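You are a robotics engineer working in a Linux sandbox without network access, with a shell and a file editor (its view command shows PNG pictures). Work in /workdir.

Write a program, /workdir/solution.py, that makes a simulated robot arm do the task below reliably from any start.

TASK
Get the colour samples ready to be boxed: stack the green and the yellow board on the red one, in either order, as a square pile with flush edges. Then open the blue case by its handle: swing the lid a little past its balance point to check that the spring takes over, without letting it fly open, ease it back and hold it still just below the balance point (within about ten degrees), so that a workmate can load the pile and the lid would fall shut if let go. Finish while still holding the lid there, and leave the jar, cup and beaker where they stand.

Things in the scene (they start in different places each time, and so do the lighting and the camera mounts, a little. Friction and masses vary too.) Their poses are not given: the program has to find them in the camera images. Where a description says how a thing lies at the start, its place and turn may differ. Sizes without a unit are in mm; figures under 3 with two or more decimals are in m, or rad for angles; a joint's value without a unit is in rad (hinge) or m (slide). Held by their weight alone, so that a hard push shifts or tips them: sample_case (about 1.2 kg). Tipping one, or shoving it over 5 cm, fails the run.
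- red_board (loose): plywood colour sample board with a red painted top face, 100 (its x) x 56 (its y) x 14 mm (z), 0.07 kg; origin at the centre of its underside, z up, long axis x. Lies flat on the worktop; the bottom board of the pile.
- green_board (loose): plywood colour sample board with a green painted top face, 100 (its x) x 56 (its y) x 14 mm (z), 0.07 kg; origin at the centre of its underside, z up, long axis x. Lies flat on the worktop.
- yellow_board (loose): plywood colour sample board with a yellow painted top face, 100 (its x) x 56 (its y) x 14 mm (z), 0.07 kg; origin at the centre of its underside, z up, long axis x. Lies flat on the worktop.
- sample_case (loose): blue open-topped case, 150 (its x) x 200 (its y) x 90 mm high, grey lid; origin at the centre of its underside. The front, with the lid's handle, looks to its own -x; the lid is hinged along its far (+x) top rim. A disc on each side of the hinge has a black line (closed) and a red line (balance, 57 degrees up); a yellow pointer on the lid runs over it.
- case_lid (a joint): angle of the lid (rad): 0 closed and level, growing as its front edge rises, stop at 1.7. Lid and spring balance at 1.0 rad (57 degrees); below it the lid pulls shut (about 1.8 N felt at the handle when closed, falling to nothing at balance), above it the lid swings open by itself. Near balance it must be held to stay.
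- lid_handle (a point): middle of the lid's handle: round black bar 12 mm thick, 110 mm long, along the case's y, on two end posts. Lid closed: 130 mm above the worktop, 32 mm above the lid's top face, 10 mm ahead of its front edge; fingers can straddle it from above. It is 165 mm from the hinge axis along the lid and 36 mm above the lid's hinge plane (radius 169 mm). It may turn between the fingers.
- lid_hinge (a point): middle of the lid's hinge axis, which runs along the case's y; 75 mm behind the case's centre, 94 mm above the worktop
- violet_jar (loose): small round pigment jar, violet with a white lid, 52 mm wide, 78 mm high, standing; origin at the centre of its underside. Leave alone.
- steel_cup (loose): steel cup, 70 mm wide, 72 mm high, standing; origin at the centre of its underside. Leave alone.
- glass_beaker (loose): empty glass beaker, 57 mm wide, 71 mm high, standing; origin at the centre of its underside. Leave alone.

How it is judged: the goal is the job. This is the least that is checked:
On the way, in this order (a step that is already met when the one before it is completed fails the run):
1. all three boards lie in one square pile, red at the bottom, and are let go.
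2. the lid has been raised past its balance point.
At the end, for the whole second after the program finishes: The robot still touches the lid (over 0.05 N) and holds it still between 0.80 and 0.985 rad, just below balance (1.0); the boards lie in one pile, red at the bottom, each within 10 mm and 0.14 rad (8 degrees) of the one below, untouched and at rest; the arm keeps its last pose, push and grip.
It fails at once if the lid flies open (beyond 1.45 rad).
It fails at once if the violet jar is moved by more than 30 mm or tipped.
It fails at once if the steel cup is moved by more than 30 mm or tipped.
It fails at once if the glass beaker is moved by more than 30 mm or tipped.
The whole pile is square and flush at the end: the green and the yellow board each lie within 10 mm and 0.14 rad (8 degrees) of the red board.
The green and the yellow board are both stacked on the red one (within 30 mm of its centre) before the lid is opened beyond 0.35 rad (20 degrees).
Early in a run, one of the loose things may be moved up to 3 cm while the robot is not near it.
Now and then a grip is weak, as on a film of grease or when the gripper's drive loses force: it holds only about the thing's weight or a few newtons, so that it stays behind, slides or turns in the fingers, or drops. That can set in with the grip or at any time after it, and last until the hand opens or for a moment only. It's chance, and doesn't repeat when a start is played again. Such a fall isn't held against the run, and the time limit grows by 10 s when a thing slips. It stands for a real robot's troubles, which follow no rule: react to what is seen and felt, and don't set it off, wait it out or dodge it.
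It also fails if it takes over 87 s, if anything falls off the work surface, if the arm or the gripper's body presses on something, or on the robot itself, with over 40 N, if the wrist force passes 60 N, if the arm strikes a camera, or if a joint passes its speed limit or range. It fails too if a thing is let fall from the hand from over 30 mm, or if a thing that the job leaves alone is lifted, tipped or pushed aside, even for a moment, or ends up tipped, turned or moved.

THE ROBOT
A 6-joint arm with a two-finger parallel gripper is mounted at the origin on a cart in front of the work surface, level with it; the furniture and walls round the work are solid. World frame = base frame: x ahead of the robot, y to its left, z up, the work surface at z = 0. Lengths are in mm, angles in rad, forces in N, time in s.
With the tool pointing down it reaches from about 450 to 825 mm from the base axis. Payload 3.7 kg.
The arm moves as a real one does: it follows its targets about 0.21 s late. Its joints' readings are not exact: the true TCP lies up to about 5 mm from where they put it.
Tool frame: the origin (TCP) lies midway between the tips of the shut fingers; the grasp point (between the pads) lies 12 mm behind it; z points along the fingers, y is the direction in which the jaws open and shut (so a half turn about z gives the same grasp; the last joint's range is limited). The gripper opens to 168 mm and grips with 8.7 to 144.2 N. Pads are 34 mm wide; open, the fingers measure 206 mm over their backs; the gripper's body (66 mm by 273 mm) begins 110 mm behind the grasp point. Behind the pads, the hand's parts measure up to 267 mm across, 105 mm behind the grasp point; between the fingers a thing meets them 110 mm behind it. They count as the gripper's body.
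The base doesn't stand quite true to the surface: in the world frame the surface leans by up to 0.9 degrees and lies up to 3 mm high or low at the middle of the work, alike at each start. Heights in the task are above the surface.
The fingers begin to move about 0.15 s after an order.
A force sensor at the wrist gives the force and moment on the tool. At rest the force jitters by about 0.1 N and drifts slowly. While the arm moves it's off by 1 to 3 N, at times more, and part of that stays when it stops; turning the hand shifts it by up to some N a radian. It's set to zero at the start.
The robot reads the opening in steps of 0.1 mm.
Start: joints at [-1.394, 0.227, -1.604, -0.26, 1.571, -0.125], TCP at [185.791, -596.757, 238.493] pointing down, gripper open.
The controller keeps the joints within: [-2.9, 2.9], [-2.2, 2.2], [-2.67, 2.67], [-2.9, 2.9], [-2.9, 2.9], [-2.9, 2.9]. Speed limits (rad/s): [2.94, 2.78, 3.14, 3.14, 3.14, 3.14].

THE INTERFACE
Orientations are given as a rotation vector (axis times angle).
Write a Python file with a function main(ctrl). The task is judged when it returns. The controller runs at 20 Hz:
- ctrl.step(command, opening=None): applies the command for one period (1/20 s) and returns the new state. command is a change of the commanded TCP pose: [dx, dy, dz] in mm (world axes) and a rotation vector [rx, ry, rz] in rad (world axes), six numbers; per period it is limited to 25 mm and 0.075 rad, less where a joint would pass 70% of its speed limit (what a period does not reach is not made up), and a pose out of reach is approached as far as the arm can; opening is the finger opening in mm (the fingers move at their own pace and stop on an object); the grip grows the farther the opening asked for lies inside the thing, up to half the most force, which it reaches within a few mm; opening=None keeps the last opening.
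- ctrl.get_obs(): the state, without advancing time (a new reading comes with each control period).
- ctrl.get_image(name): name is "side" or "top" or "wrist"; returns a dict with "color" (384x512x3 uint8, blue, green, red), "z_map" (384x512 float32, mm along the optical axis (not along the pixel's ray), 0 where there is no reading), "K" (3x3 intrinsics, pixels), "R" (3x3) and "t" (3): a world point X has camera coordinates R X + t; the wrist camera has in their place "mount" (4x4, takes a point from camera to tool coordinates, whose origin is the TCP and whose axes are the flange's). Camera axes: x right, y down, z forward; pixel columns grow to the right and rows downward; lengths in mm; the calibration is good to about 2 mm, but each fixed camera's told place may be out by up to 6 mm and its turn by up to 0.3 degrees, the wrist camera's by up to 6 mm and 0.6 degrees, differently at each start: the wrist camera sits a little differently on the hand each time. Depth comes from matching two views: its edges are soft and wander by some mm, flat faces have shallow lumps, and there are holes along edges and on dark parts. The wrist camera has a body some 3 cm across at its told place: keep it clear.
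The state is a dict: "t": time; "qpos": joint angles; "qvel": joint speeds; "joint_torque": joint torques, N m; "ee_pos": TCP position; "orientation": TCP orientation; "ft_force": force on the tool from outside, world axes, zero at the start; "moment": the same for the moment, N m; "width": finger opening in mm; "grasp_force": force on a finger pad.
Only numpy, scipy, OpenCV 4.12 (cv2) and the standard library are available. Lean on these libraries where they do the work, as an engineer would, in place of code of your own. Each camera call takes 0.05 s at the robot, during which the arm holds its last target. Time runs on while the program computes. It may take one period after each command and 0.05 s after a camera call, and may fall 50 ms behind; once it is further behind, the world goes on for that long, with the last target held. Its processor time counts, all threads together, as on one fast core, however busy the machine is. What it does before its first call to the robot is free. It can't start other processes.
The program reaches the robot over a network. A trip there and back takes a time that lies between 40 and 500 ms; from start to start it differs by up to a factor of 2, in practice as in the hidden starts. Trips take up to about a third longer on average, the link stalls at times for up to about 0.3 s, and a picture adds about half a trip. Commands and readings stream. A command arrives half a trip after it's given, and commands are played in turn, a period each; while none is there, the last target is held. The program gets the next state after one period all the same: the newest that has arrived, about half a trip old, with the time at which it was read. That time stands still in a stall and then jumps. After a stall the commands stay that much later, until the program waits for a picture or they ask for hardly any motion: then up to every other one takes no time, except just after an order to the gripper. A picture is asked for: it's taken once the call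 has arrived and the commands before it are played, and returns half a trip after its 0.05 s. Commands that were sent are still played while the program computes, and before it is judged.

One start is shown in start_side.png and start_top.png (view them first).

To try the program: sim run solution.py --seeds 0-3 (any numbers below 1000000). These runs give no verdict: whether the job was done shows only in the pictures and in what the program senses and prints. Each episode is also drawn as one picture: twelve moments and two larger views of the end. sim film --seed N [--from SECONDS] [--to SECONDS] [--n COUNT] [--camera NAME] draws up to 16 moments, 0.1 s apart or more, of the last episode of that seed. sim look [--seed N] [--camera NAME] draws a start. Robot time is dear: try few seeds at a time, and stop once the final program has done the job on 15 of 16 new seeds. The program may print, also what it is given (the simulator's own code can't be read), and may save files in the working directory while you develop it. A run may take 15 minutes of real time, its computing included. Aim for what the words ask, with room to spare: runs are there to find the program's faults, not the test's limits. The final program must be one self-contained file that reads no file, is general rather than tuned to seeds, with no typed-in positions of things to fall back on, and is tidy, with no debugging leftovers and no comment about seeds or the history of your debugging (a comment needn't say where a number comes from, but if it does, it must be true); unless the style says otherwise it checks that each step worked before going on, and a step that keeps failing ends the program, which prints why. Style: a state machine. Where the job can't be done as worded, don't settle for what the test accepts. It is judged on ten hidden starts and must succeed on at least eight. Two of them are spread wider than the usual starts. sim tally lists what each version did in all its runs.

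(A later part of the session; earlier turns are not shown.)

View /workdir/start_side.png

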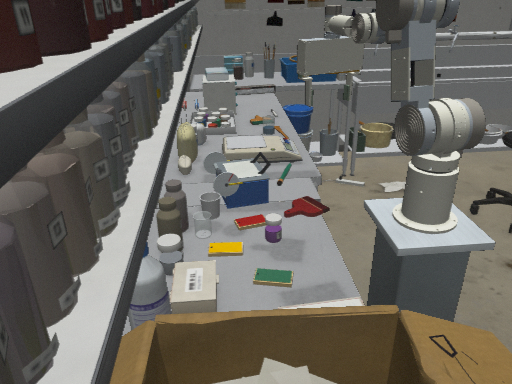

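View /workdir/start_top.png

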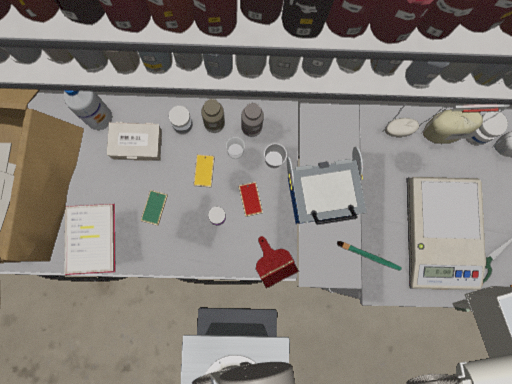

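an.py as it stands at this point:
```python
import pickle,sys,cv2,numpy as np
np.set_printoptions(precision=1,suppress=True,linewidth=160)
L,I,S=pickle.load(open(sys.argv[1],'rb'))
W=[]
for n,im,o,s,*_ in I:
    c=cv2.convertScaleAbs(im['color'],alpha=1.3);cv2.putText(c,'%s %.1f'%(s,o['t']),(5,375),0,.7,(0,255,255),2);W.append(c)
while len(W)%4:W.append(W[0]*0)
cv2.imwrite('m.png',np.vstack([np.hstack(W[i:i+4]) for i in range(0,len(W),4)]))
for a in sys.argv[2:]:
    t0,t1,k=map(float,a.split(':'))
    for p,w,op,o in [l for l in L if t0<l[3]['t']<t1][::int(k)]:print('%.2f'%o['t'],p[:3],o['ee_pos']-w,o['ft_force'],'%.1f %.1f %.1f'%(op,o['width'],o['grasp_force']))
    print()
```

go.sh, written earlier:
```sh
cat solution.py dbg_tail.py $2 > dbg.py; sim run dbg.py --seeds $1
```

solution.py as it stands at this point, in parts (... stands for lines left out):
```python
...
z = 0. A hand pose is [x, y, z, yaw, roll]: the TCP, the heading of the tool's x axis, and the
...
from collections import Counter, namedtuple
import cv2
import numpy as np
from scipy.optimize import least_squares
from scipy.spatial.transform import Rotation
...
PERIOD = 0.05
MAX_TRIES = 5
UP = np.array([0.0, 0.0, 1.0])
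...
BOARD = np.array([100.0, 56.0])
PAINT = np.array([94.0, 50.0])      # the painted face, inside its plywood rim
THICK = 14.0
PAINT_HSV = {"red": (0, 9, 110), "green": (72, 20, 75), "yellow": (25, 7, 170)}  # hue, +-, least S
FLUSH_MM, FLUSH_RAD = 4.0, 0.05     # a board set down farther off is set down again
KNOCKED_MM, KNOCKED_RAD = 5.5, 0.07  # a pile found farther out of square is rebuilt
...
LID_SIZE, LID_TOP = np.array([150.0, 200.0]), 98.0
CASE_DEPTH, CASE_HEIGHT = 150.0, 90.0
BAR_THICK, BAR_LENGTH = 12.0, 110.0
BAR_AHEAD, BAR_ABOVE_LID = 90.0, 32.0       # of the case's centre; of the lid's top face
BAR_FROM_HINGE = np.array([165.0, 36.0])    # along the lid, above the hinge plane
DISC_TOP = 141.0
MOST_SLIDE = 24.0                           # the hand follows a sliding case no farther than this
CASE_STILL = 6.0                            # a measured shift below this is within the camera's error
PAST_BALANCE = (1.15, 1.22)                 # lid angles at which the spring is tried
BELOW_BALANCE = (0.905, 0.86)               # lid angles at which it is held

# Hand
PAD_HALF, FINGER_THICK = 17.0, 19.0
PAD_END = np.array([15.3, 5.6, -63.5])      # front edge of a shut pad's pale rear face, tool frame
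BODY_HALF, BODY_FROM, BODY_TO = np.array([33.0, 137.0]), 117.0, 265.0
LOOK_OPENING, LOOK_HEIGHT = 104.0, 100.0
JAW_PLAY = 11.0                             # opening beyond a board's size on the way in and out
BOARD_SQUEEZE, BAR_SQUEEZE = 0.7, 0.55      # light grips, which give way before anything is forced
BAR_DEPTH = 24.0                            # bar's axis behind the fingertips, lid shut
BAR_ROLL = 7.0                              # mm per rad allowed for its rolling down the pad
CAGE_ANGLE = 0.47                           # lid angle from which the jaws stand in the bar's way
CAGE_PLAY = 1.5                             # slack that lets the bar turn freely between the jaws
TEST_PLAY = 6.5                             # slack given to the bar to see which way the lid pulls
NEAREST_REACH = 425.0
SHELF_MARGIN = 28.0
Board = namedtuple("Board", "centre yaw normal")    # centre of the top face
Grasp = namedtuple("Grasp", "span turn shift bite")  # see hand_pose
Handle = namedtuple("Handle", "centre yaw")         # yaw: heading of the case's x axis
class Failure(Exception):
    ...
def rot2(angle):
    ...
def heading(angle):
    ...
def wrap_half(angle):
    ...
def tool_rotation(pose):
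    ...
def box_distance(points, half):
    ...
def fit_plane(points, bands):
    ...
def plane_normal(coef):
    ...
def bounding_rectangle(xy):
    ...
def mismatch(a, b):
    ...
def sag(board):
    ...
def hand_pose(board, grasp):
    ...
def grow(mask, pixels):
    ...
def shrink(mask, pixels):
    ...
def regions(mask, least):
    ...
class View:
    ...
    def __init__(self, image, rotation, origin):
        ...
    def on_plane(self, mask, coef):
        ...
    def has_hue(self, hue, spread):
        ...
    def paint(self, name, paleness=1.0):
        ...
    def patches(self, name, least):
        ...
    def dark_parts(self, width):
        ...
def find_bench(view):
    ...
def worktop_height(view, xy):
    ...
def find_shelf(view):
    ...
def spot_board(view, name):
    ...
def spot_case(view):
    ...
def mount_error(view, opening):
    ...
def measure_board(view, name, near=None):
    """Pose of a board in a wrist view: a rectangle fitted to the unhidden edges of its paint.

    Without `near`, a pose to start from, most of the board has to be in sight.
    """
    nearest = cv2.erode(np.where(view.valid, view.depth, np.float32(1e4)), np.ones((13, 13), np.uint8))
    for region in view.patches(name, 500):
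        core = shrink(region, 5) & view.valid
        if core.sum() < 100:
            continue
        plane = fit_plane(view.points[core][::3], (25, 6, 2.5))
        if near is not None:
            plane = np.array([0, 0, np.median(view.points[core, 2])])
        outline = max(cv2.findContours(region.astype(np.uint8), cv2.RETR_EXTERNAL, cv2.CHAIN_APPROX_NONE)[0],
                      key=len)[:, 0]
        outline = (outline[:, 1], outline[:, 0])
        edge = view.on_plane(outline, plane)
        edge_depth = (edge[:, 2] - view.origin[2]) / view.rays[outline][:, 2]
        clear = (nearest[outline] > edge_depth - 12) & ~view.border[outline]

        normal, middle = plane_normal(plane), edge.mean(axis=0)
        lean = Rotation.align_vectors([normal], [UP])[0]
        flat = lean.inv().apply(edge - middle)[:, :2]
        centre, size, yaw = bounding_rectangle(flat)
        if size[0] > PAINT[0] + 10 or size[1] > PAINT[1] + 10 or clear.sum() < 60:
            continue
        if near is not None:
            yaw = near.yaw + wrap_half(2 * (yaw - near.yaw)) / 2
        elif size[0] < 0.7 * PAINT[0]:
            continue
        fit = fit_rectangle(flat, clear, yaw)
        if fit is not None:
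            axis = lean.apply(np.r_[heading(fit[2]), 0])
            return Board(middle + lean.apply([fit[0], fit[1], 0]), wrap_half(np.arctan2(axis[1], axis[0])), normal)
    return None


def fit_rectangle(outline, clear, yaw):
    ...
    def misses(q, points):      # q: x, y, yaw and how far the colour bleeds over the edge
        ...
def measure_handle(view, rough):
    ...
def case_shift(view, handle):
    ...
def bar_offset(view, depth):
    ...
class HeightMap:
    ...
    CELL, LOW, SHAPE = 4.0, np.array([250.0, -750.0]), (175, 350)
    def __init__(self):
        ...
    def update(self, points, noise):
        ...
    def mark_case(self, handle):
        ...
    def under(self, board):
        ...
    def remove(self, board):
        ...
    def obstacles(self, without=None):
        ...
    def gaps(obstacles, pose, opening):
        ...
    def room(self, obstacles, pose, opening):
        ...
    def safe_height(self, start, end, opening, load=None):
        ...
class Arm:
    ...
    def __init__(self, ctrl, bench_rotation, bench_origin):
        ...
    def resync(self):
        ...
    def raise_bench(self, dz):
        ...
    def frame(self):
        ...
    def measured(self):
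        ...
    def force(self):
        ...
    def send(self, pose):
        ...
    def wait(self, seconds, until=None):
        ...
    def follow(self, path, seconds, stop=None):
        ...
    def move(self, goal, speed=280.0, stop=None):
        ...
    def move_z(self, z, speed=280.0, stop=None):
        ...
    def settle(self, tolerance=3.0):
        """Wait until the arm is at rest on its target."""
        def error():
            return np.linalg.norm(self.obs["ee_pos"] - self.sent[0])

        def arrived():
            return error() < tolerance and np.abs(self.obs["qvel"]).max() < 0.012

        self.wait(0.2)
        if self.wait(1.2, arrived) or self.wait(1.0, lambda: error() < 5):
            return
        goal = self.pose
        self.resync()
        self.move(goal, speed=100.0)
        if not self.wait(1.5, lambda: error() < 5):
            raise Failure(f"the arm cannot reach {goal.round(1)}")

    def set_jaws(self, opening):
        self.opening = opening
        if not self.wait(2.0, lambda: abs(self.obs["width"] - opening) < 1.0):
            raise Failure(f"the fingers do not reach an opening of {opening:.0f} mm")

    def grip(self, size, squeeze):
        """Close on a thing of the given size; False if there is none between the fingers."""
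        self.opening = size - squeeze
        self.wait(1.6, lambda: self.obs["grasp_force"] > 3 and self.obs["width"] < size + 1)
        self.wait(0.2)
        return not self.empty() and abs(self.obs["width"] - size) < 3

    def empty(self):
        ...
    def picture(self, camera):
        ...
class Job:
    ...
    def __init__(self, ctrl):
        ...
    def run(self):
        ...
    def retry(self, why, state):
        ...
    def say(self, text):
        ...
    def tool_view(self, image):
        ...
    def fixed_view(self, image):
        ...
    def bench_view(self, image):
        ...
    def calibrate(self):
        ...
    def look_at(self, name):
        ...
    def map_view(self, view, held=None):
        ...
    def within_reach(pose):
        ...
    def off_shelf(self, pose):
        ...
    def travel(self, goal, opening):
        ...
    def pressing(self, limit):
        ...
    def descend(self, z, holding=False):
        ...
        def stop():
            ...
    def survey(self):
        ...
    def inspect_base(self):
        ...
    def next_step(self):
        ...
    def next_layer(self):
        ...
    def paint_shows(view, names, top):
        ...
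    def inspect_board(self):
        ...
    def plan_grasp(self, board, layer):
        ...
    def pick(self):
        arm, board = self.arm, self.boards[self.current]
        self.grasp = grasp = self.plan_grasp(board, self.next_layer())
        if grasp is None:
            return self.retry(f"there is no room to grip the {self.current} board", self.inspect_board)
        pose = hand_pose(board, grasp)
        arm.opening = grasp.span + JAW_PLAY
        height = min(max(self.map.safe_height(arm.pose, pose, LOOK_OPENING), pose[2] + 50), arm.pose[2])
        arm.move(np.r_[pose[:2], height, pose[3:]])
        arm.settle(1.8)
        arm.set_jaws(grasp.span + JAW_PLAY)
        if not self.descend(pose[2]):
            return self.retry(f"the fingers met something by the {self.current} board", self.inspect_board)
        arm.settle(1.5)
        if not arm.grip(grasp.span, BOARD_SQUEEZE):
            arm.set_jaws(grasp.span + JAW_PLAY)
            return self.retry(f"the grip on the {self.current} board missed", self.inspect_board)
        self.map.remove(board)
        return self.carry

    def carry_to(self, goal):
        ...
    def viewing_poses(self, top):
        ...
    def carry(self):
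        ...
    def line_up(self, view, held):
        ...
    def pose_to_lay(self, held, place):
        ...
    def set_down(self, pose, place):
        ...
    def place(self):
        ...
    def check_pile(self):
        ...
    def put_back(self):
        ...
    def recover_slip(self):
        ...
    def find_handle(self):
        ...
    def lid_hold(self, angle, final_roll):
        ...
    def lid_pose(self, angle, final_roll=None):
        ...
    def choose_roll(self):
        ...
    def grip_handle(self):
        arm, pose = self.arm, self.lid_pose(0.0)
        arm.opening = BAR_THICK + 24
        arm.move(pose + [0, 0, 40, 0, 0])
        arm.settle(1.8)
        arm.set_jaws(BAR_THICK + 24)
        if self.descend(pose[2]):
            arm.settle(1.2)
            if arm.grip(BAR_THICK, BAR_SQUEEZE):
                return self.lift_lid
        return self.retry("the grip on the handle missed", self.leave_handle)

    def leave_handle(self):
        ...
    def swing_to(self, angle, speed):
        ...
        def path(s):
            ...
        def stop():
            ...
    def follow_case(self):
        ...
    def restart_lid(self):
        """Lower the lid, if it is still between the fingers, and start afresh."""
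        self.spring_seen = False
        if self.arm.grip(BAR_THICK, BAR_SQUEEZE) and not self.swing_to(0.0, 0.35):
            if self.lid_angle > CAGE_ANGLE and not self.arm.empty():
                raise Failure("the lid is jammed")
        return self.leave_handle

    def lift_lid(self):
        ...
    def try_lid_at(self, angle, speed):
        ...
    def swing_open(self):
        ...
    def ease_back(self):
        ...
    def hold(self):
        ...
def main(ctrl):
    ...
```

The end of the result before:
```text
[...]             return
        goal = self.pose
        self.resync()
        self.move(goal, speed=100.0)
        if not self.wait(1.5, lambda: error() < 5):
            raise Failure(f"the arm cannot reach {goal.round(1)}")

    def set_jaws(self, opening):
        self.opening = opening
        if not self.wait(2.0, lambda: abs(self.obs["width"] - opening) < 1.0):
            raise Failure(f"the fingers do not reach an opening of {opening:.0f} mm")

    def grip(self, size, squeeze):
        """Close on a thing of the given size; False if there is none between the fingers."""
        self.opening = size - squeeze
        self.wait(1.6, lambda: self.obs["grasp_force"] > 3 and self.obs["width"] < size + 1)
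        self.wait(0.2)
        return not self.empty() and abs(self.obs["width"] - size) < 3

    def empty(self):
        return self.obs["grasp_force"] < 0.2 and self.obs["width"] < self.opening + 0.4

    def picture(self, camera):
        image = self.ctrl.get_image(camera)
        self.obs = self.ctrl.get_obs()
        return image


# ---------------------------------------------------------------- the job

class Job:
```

```bash
cd /workdir; sed -i 's/        centre, size, yaw = bounding_rectangle(flat)/        _, size, yaw = bounding_rectangle(flat)/' solution.py; md5sum solution.py; sim run solution.py --seeds 300-307 | grep -v -e printed: -e drawn | sed 's/(forces.*limit)//'
```

```text
45c70eec96a5447907d2157f04667065  solution.py
seed 300: ran (59.53 s, 0.73 s of it while the program computed)
  peaks : {'wrist_N': 5.35, 'joint_speed': 0.33}
     10.7 s: the green board slipped; trying again
     23.9 s: the green board lies on the pile, 1.1 mm and 0.2 degrees off
     38.2 s: the yellow board lies on the pile, 1.2 mm and 0.1 degrees off
     53.2 s: at 1.15 rad the slack lid moves +3.2 mm
     56.9 s: at 0.91 rad the slack lid moves -3.2 mm
     58.1 s: done: the boards are stacked and the lid is held at 0.91 rad
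seed 301: ran (52.88 s, 0.56 s of it while the program computed)
  peaks : {'wrist_N': 4.99, 'joint_speed': 0.32}
     17.7 s: the green board lies on the pile, 0.1 mm and 0.2 degrees off
     32.1 s: the yellow board lies on the pile, 1.1 mm and 0.2 degrees off
     46.8 s: at 1.15 rad the slack lid moves +3.0 mm
     50.2 s: at 0.91 rad the slack lid moves -3.2 mm
     51.5 s: done: the boards are stacked and the lid is held at 0.91 rad
seed 302: stopped at 87.00 s: out of time (87.0 s, 0.64 s of it while the program computed)
  peaks : {'wrist_N': 3.31, 'joint_speed': 0.42}
     21.0 s: the yellow board lies on the pile, 1.2 mm and 0.1 degrees off
     35.2 s: the green board lies on the pile, 0.6 mm and 0.1 degrees off
     44.1 s: the handle slipped out; trying again
     54.3 s: the handle slipped out; trying again
     64.5 s: the handle slipped out; trying again
     74.6 s: the handle slipped out; trying again
seed 303: ran (54.29 s, 0.68 s of it while the program computed)
  peaks : {'wrist_N': 4.52, 'joint_speed': 0.48}
     18.6 s: the yellow board lies on the pile, 0.6 mm and 0.1 degrees off
     32.3 s: the green board lies on the pile, 0.7 mm and 0.2 degrees off
     36.0 s: the case has moved; trying again
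     48.2 s: at 1.15 rad the slack lid moves +3.0 mm
     51.7 s: at 0.91 rad the slack lid moves -3.0 mm
     52.9 s: done: the boards are stacked and the lid is held at 0.91 rad
seed 304: ran (55.79 s, 0.72 s of it while the program computed)
  peaks : {'wrist_N': 4.85, 'joint_speed': 0.42}
     17.1 s: the green board lies on the pile, 0.7 mm and 0.0 degrees off
     34.0 s: the yellow board lies on the pile, 0.8 mm and 0.1 degrees off
     37.0 s: the case has moved; trying again
     49.9 s: at 1.15 rad the slack lid moves +3.0 mm
     53.2 s: at 0.91 rad the slack lid moves -3.2 mm
     54.4 s: done: the boards are stacked and the lid is held at 0.91 rad
seed 305: ran (50.87 s, 0.63 s of it while the program computed)
  peaks : {'wrist_N': 4.59, 'joint_speed': 0.31}
     17.1 s: the green board lies on the pile, 0.3 mm and 0.0 degrees off
     30.9 s: the yellow board lies on the pile, 0.6 mm and 0.3 degrees off
     45.1 s: at 1.15 rad the slack lid moves +3.2 mm
     48.3 s: at 0.91 rad the slack lid moves -3.0 mm
     49.5 s: done: the boards are stacked and the lid is held at 0.91 rad
seed 306: ran (63.07 s, 0.67 s of it while the program computed)
  peaks : {'wrist_N': 4.65, 'joint_speed': 0.32}
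     17.3 s: the green board lies on the pile, 1.0 mm and 0.2 degrees off
     31.5 s: the yellow board lies on the pile, 1.0 mm and 0.1 degrees off
     39.7 s: the handle slipped out; trying again
     56.9 s: at 1.15 rad the slack lid moves +2.8 mm
     60.3 s: at 0.91 rad the slack lid moves -3.2 mm
     61.6 s: done: the boards are stacked and the lid is held at 0.91 rad
seed 307: ran (62.47 s, 0.71 s of it while the program computed)
  peaks : {'wrist_N': 4.82, 'joint_speed': 0.42}
     16.6 s: the yellow board lies on the pile, 0.5 mm and 0.1 degrees off
     29.8 s: the green board lies on the pile, 0.5 mm and 0.3 degrees off
     33.8 s: the case has moved; trying again
     40.2 s: the handle slipped out; trying again
     56.6 s: at 1.15 rad the slack lid moves +2.8 mm
     59.9 s: at 0.91 rad the slack lid moves -3.8 mm
     61.1 s: done: the boards are stacked and the lid is held at 0.91 rad
8 run
```

```bash
cd /workdir; mv d/run* old/; cat > h.py <<'E'
def _hook(j):
    j.next_step=j.find_handle
    def stop(*a): j.arm.wait(.5);raise Failure('probe '+str(a[:1]))
    j.restart_lid=stop;j.swing_open=stop
E
sh go.sh 302 h.py; python3 an.py d/run_*.pk 10.5:20:2; sim film --seed 306 --from 38 --to 41 --n 8 --camera wrist
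```

View /workdir/m.png

```text
seed 302: ran (15.42 s, 0.25 s of it while the program computed)
  peaks (forces smoothed over 0.04 s; joint_speed as a share of its limit): {'wrist_N': 3.36, 'joint_speed': 0.31}
    d/run_92a853.pk
       handle [ 496.3 -223.8  131.6] 0.248 0.39999999999999997
     13.5 s: the handle slipped out; trying again
    stopped: probe ()
    survey@0.0 inspect_base@0.2 find_handle@4.7 grip_handle@8.3 lift_lid@13.0 stop@13.5
seed 302 drawn, picture: /workdir/pics/film_63_302.png
1 run
10.53 [ 496.3 -223.8  107.8] [ 0.3 -1.1  5.9] [0.1 0.1 0.2] 36.0 36.1 0.0
10.62 [ 496.3 -223.8  107.6] [ 0.1 -0.9  3.9] [-0.1 -0.  -0.1] 36.0 36.1 0.0
10.74 [ 496.3 -223.8  107.6] [-0.1 -0.6  1.7] [ 0.   0.3 -0.2] 36.0 36.1 0.0
10.82 [ 496.3 -223.8  107.6] [-0.1 -0.5  0.9] [-0.1  0.  -0.4] 36.0 36.1 0.0
10.94 [ 496.3 -223.8  107.6] [ 0.1 -0.5  0.8] [-0.  -0.1 -0.3] 36.0 36.1 0.0
11.03 [ 496.3 -223.8  107.6] [ 0.1 -0.6  0.8] [-0.1 -0.1  0.1] 36.0 36.1 0.0
11.13 [ 496.3 -223.8  107.6] [ 0.1 -0.5  0.8] [-0.1  0.1 -0.1] 36.0 36.1 0.0
11.23 [ 496.3 -223.8  107.6] [ 0.1 -0.5  0.7] [-0.2  0.  -0.1] 36.0 36.1 0.0
11.32 [ 496.3 -223.8  107.6] [ 0.1 -0.5  0.6] [ 0.  -0.1 -0.2] 11.4 36.1 0.0
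11.43 [ 496.3 -223.8  107.6] [ 0.1 -0.5  0.6] [-0.1 -0.1 -0.1] 11.4 36.1 0.0
11.53 [ 496.3 -223.8  107.6] [ 0.1 -0.5  0.6] [ 0.1 -0.  -0.1] 11.4 35.8 0.0
11.62 [ 496.3 -223.8  107.6] [ 0.1 -0.5  0.5] [-0.  -0.1 -0.1] 11.4 25.3 0.0
11.74 [ 496.3 -223.8  107.6] [ 0.  -0.5  0.5] [-0.1 -0.  -0.1] 11.4 13.0 0.0
11.84 [ 496.3 -223.8  107.6] [ 0.2 -0.4  0.6] [ 2.2 -0.3 -0.9] 11.4 11.7 1.0
11.93 [ 496.3 -223.8  107.6] [ 0.3 -0.3  0.6] [ 2.2 -0.2 -0.8] 11.4 11.5 1.0
12.04 [ 496.3 -223.8  107.6] [ 0.3 -0.3  0.6] [ 2.3 -0.2 -0.9] 11.4 11.5 1.1
12.12 [ 496.3 -223.8  107.6] [ 0.3 -0.3  0.6] [ 2.3 -0.2 -0.9] 11.4 11.5 1.1
12.24 [ 496.3 -223.8  107.6] [ 0.3 -0.3  0.6] [ 2.3 -0.3 -0.8] 11.4 11.5 1.1
12.34 [ 496.3 -223.8  107.6] [ 0.3 -0.3  0.6] [ 2.3 -0.3 -0.7] 11.4 11.5 1.1
12.41 [ 496.3 -223.8  107.6] [ 0.3 -0.3  0.6] [ 2.2 -0.2 -0.8] 11.4 11.5 1.1
12.53 [ 496.3 -223.8  107.6] [ 0.3 -0.3  0.6] [ 2.3 -0.3 -1. ] 11.4 11.5 1.1
12.63 [ 496.3 -223.8  107.6] [ 0.3 -0.3  0.6] [ 2.3 -0.3 -0.9] 11.4 11.5 1.1
12.73 [ 496.3 -223.8  107.6] [ 0.3 -0.3  0.6] [ 2.3 -0.2 -0.9] 11.4 11.5 1.1
12.84 [ 496.3 -223.8  107.6] [ 0.3 -0.3  0.6] [ 2.3 -0.3 -0.8] 11.4 11.5 1.1
12.91 [ 496.3 -223.8  107.6] [ 0.3 -0.3  0.6] [ 2.3 -0.3 -0.8] 11.4 11.5 1.1
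13.04 [ 496.3 -223.8  107.6] [ 0.3 -0.3  0.6] [ 2.2 -0.3 -0.8] 11.4 11.5 1.1
13.13 [ 496.4 -223.8  107.8] [ 0.2 -0.3  0.4] [ 2.3 -0.2 -0.9] 11.4 11.5 1.1
13.23 [ 496.7 -223.7  108.9] [-0.1 -0.4 -0.7] [ 2.2 -0.2 -0.7] 11.4 11.5 1.1
13.32 [ 497.3 -223.5  111.1] [-0.7 -0.5 -2.9] [ 2.  -0.5 -0.7] 11.4 11.5 0.9
13.44 [ 498.2 -223.3  114.3] [-1.6 -0.4 -6.1] [ 0.9 -0.7 -0.6] 11.4 11.5 0.3
13.53 [ 499.4 -223.   118.2] [-2.6 -0.2 -9.1] [-0.8 -0.2 -2. ] 11.4 11.4 0.8
13.64 [ 499.4 -223.   118.2] [-1.8 -0.  -6.1] [-0.3  0.6 -1.7] 11.4 11.5 1.2
13.74 [ 499.4 -223.   118.2] [-0.8 -0.1 -2.6] [-0.2  1.  -1.8] 11.4 11.5 1.6
13.82 [ 499.4 -223.   118.2] [-0.2 -0.3 -0.6] [ 0.8  1.4 -1.6] 11.4 11.5 1.8
13.92 [ 499.4 -223.   118.2] [ 0.1 -0.4  0.4] [ 0.6  1.1 -1.9] 11.4 11.5 1.9

picture: /workdir/pics/part_1_306.png
```

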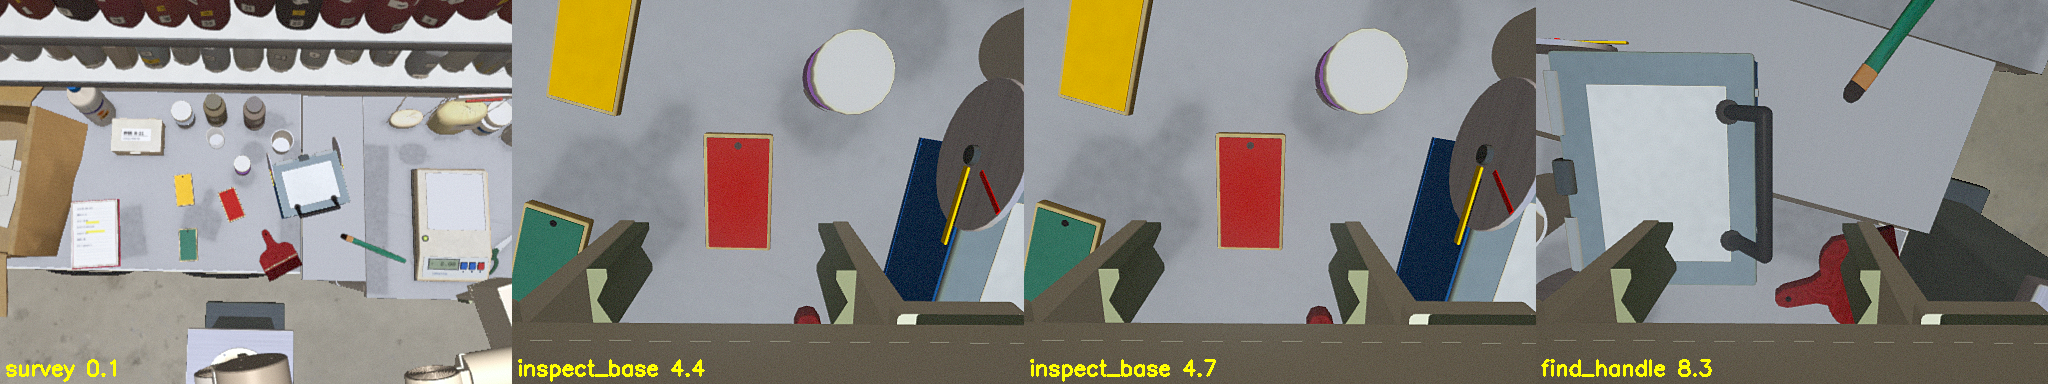

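```bash
cd /workdir; python3 - <<'E'
s=open('solution.py').read()
def rep(a,b):
    global s
    assert s.count(a)==1,a
    s=s.replace(a,b)
def between(a,b,new):
    global s
    i=s.index(a);j=s.index(b,i);s=s[:i]+new+s[j:]
between("BOARD_SQUEEZE, BAR_SQUEEZE =","BAR_DEPTH =","SQUEEZES = (0.8, 1.05, 1.3)                 # tried in turn: a light grip gives way before anything is forced\n")
s=s.replace(", BOARD_SQUEEZE)",")").replace(", BAR_SQUEEZE)",")")
between("    def grip(self","        self.wait(0.2)\n        return not self.empty()",'''    def grip(self, size):
        """Close on a thing of the given size until the pads press; False if there is none between them."""
        for squeeze, patience in zip(SQUEEZES, (1.0, 0.5, 0.5)):
            self.opening = size - squeeze
            if self.wait(patience, lambda: self.obs["grasp_force"] > 7):
                break
''')
open('solution.py','w').write(s)
E
grep -n SQUEEZE solution.py; cat > h.py <<'E'
def _hook(j):
    j.next_step=j.find_handle
E
for s in 302 306 307; do sh go.sh $s h.py | grep -v -e drawn -e "^1 run" -e survey@; done
```

```text
47:SQUEEZES = (0.8, 1.05, 1.3)                 # tried in turn: a light grip gives way before anything is forced
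548:        for squeeze, patience in zip(SQUEEZES, (1.0, 0.5, 0.5)):
seed 302: ran (26.98 s, 0.28 s of it while the program computed)
  peaks (forces smoothed over 0.04 s; joint_speed as a share of its limit): {'wrist_N': 4.33, 'joint_speed': 0.31}
    d/run_5028e2.pk
       handle [ 496.3 -224.   131.6] 0.242 0.39999999999999997
       case shift -3.4 lift_lid
       case shift -4.6 swing_open
     20.5 s: at 1.15 rad the slack lid moves +3.2 mm
       case shift -4.1 ease_back
     24.1 s: at 0.91 rad the slack lid moves -3.5 mm
     25.4 s: done: the boards are stacked and the lid is held at 0.91 rad
       lid slope 0.937 (n=1544) off -0.4
seed 306: ran (25.98 s, 0.26 s of it while the program computed)
  peaks (forces smoothed over 0.04 s; joint_speed as a share of its limit): {'wrist_N': 4.85, 'joint_speed': 0.32}
    d/run_b82c69.pk
       handle [ 469.  -325.4  132.4] 0.029 0.35
       case shift -4.9 lift_lid
       case shift -5.3 swing_open
     19.5 s: at 1.15 rad the slack lid moves +2.5 mm
       case shift -5.4 ease_back
     23.1 s: at 0.91 rad the slack lid moves -3.8 mm
     24.4 s: done: the boards are stacked and the lid is held at 0.91 rad
       lid slope 0.930 (n=1790) off -1.0
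seed 307: ran (27.91 s, 0.28 s of it while the program computed)
  peaks (forces smoothed over 0.04 s; joint_speed as a share of its limit): {'wrist_N': 4.73, 'joint_speed': 0.36}
    d/run_94f0c7.pk
      8.5 s: the case has moved; trying again
       handle [ 498.4 -256.2  132.4] 0.311 0.0
       handle [ 498.5 -256.5  132.2] 0.302 0.39999999999999997
       case shift -4.7 lift_lid
       case shift -4.7 swing_open
     21.9 s: at 1.15 rad the slack lid moves +2.8 mm
       case shift -5.0 ease_back
     25.2 s: at 0.91 rad the slack lid moves -3.5 mm
     26.4 s: done: the boards are stacked and the lid is held at 0.91 rad
       lid slope 0.928 (n=1701) off -0.5
```

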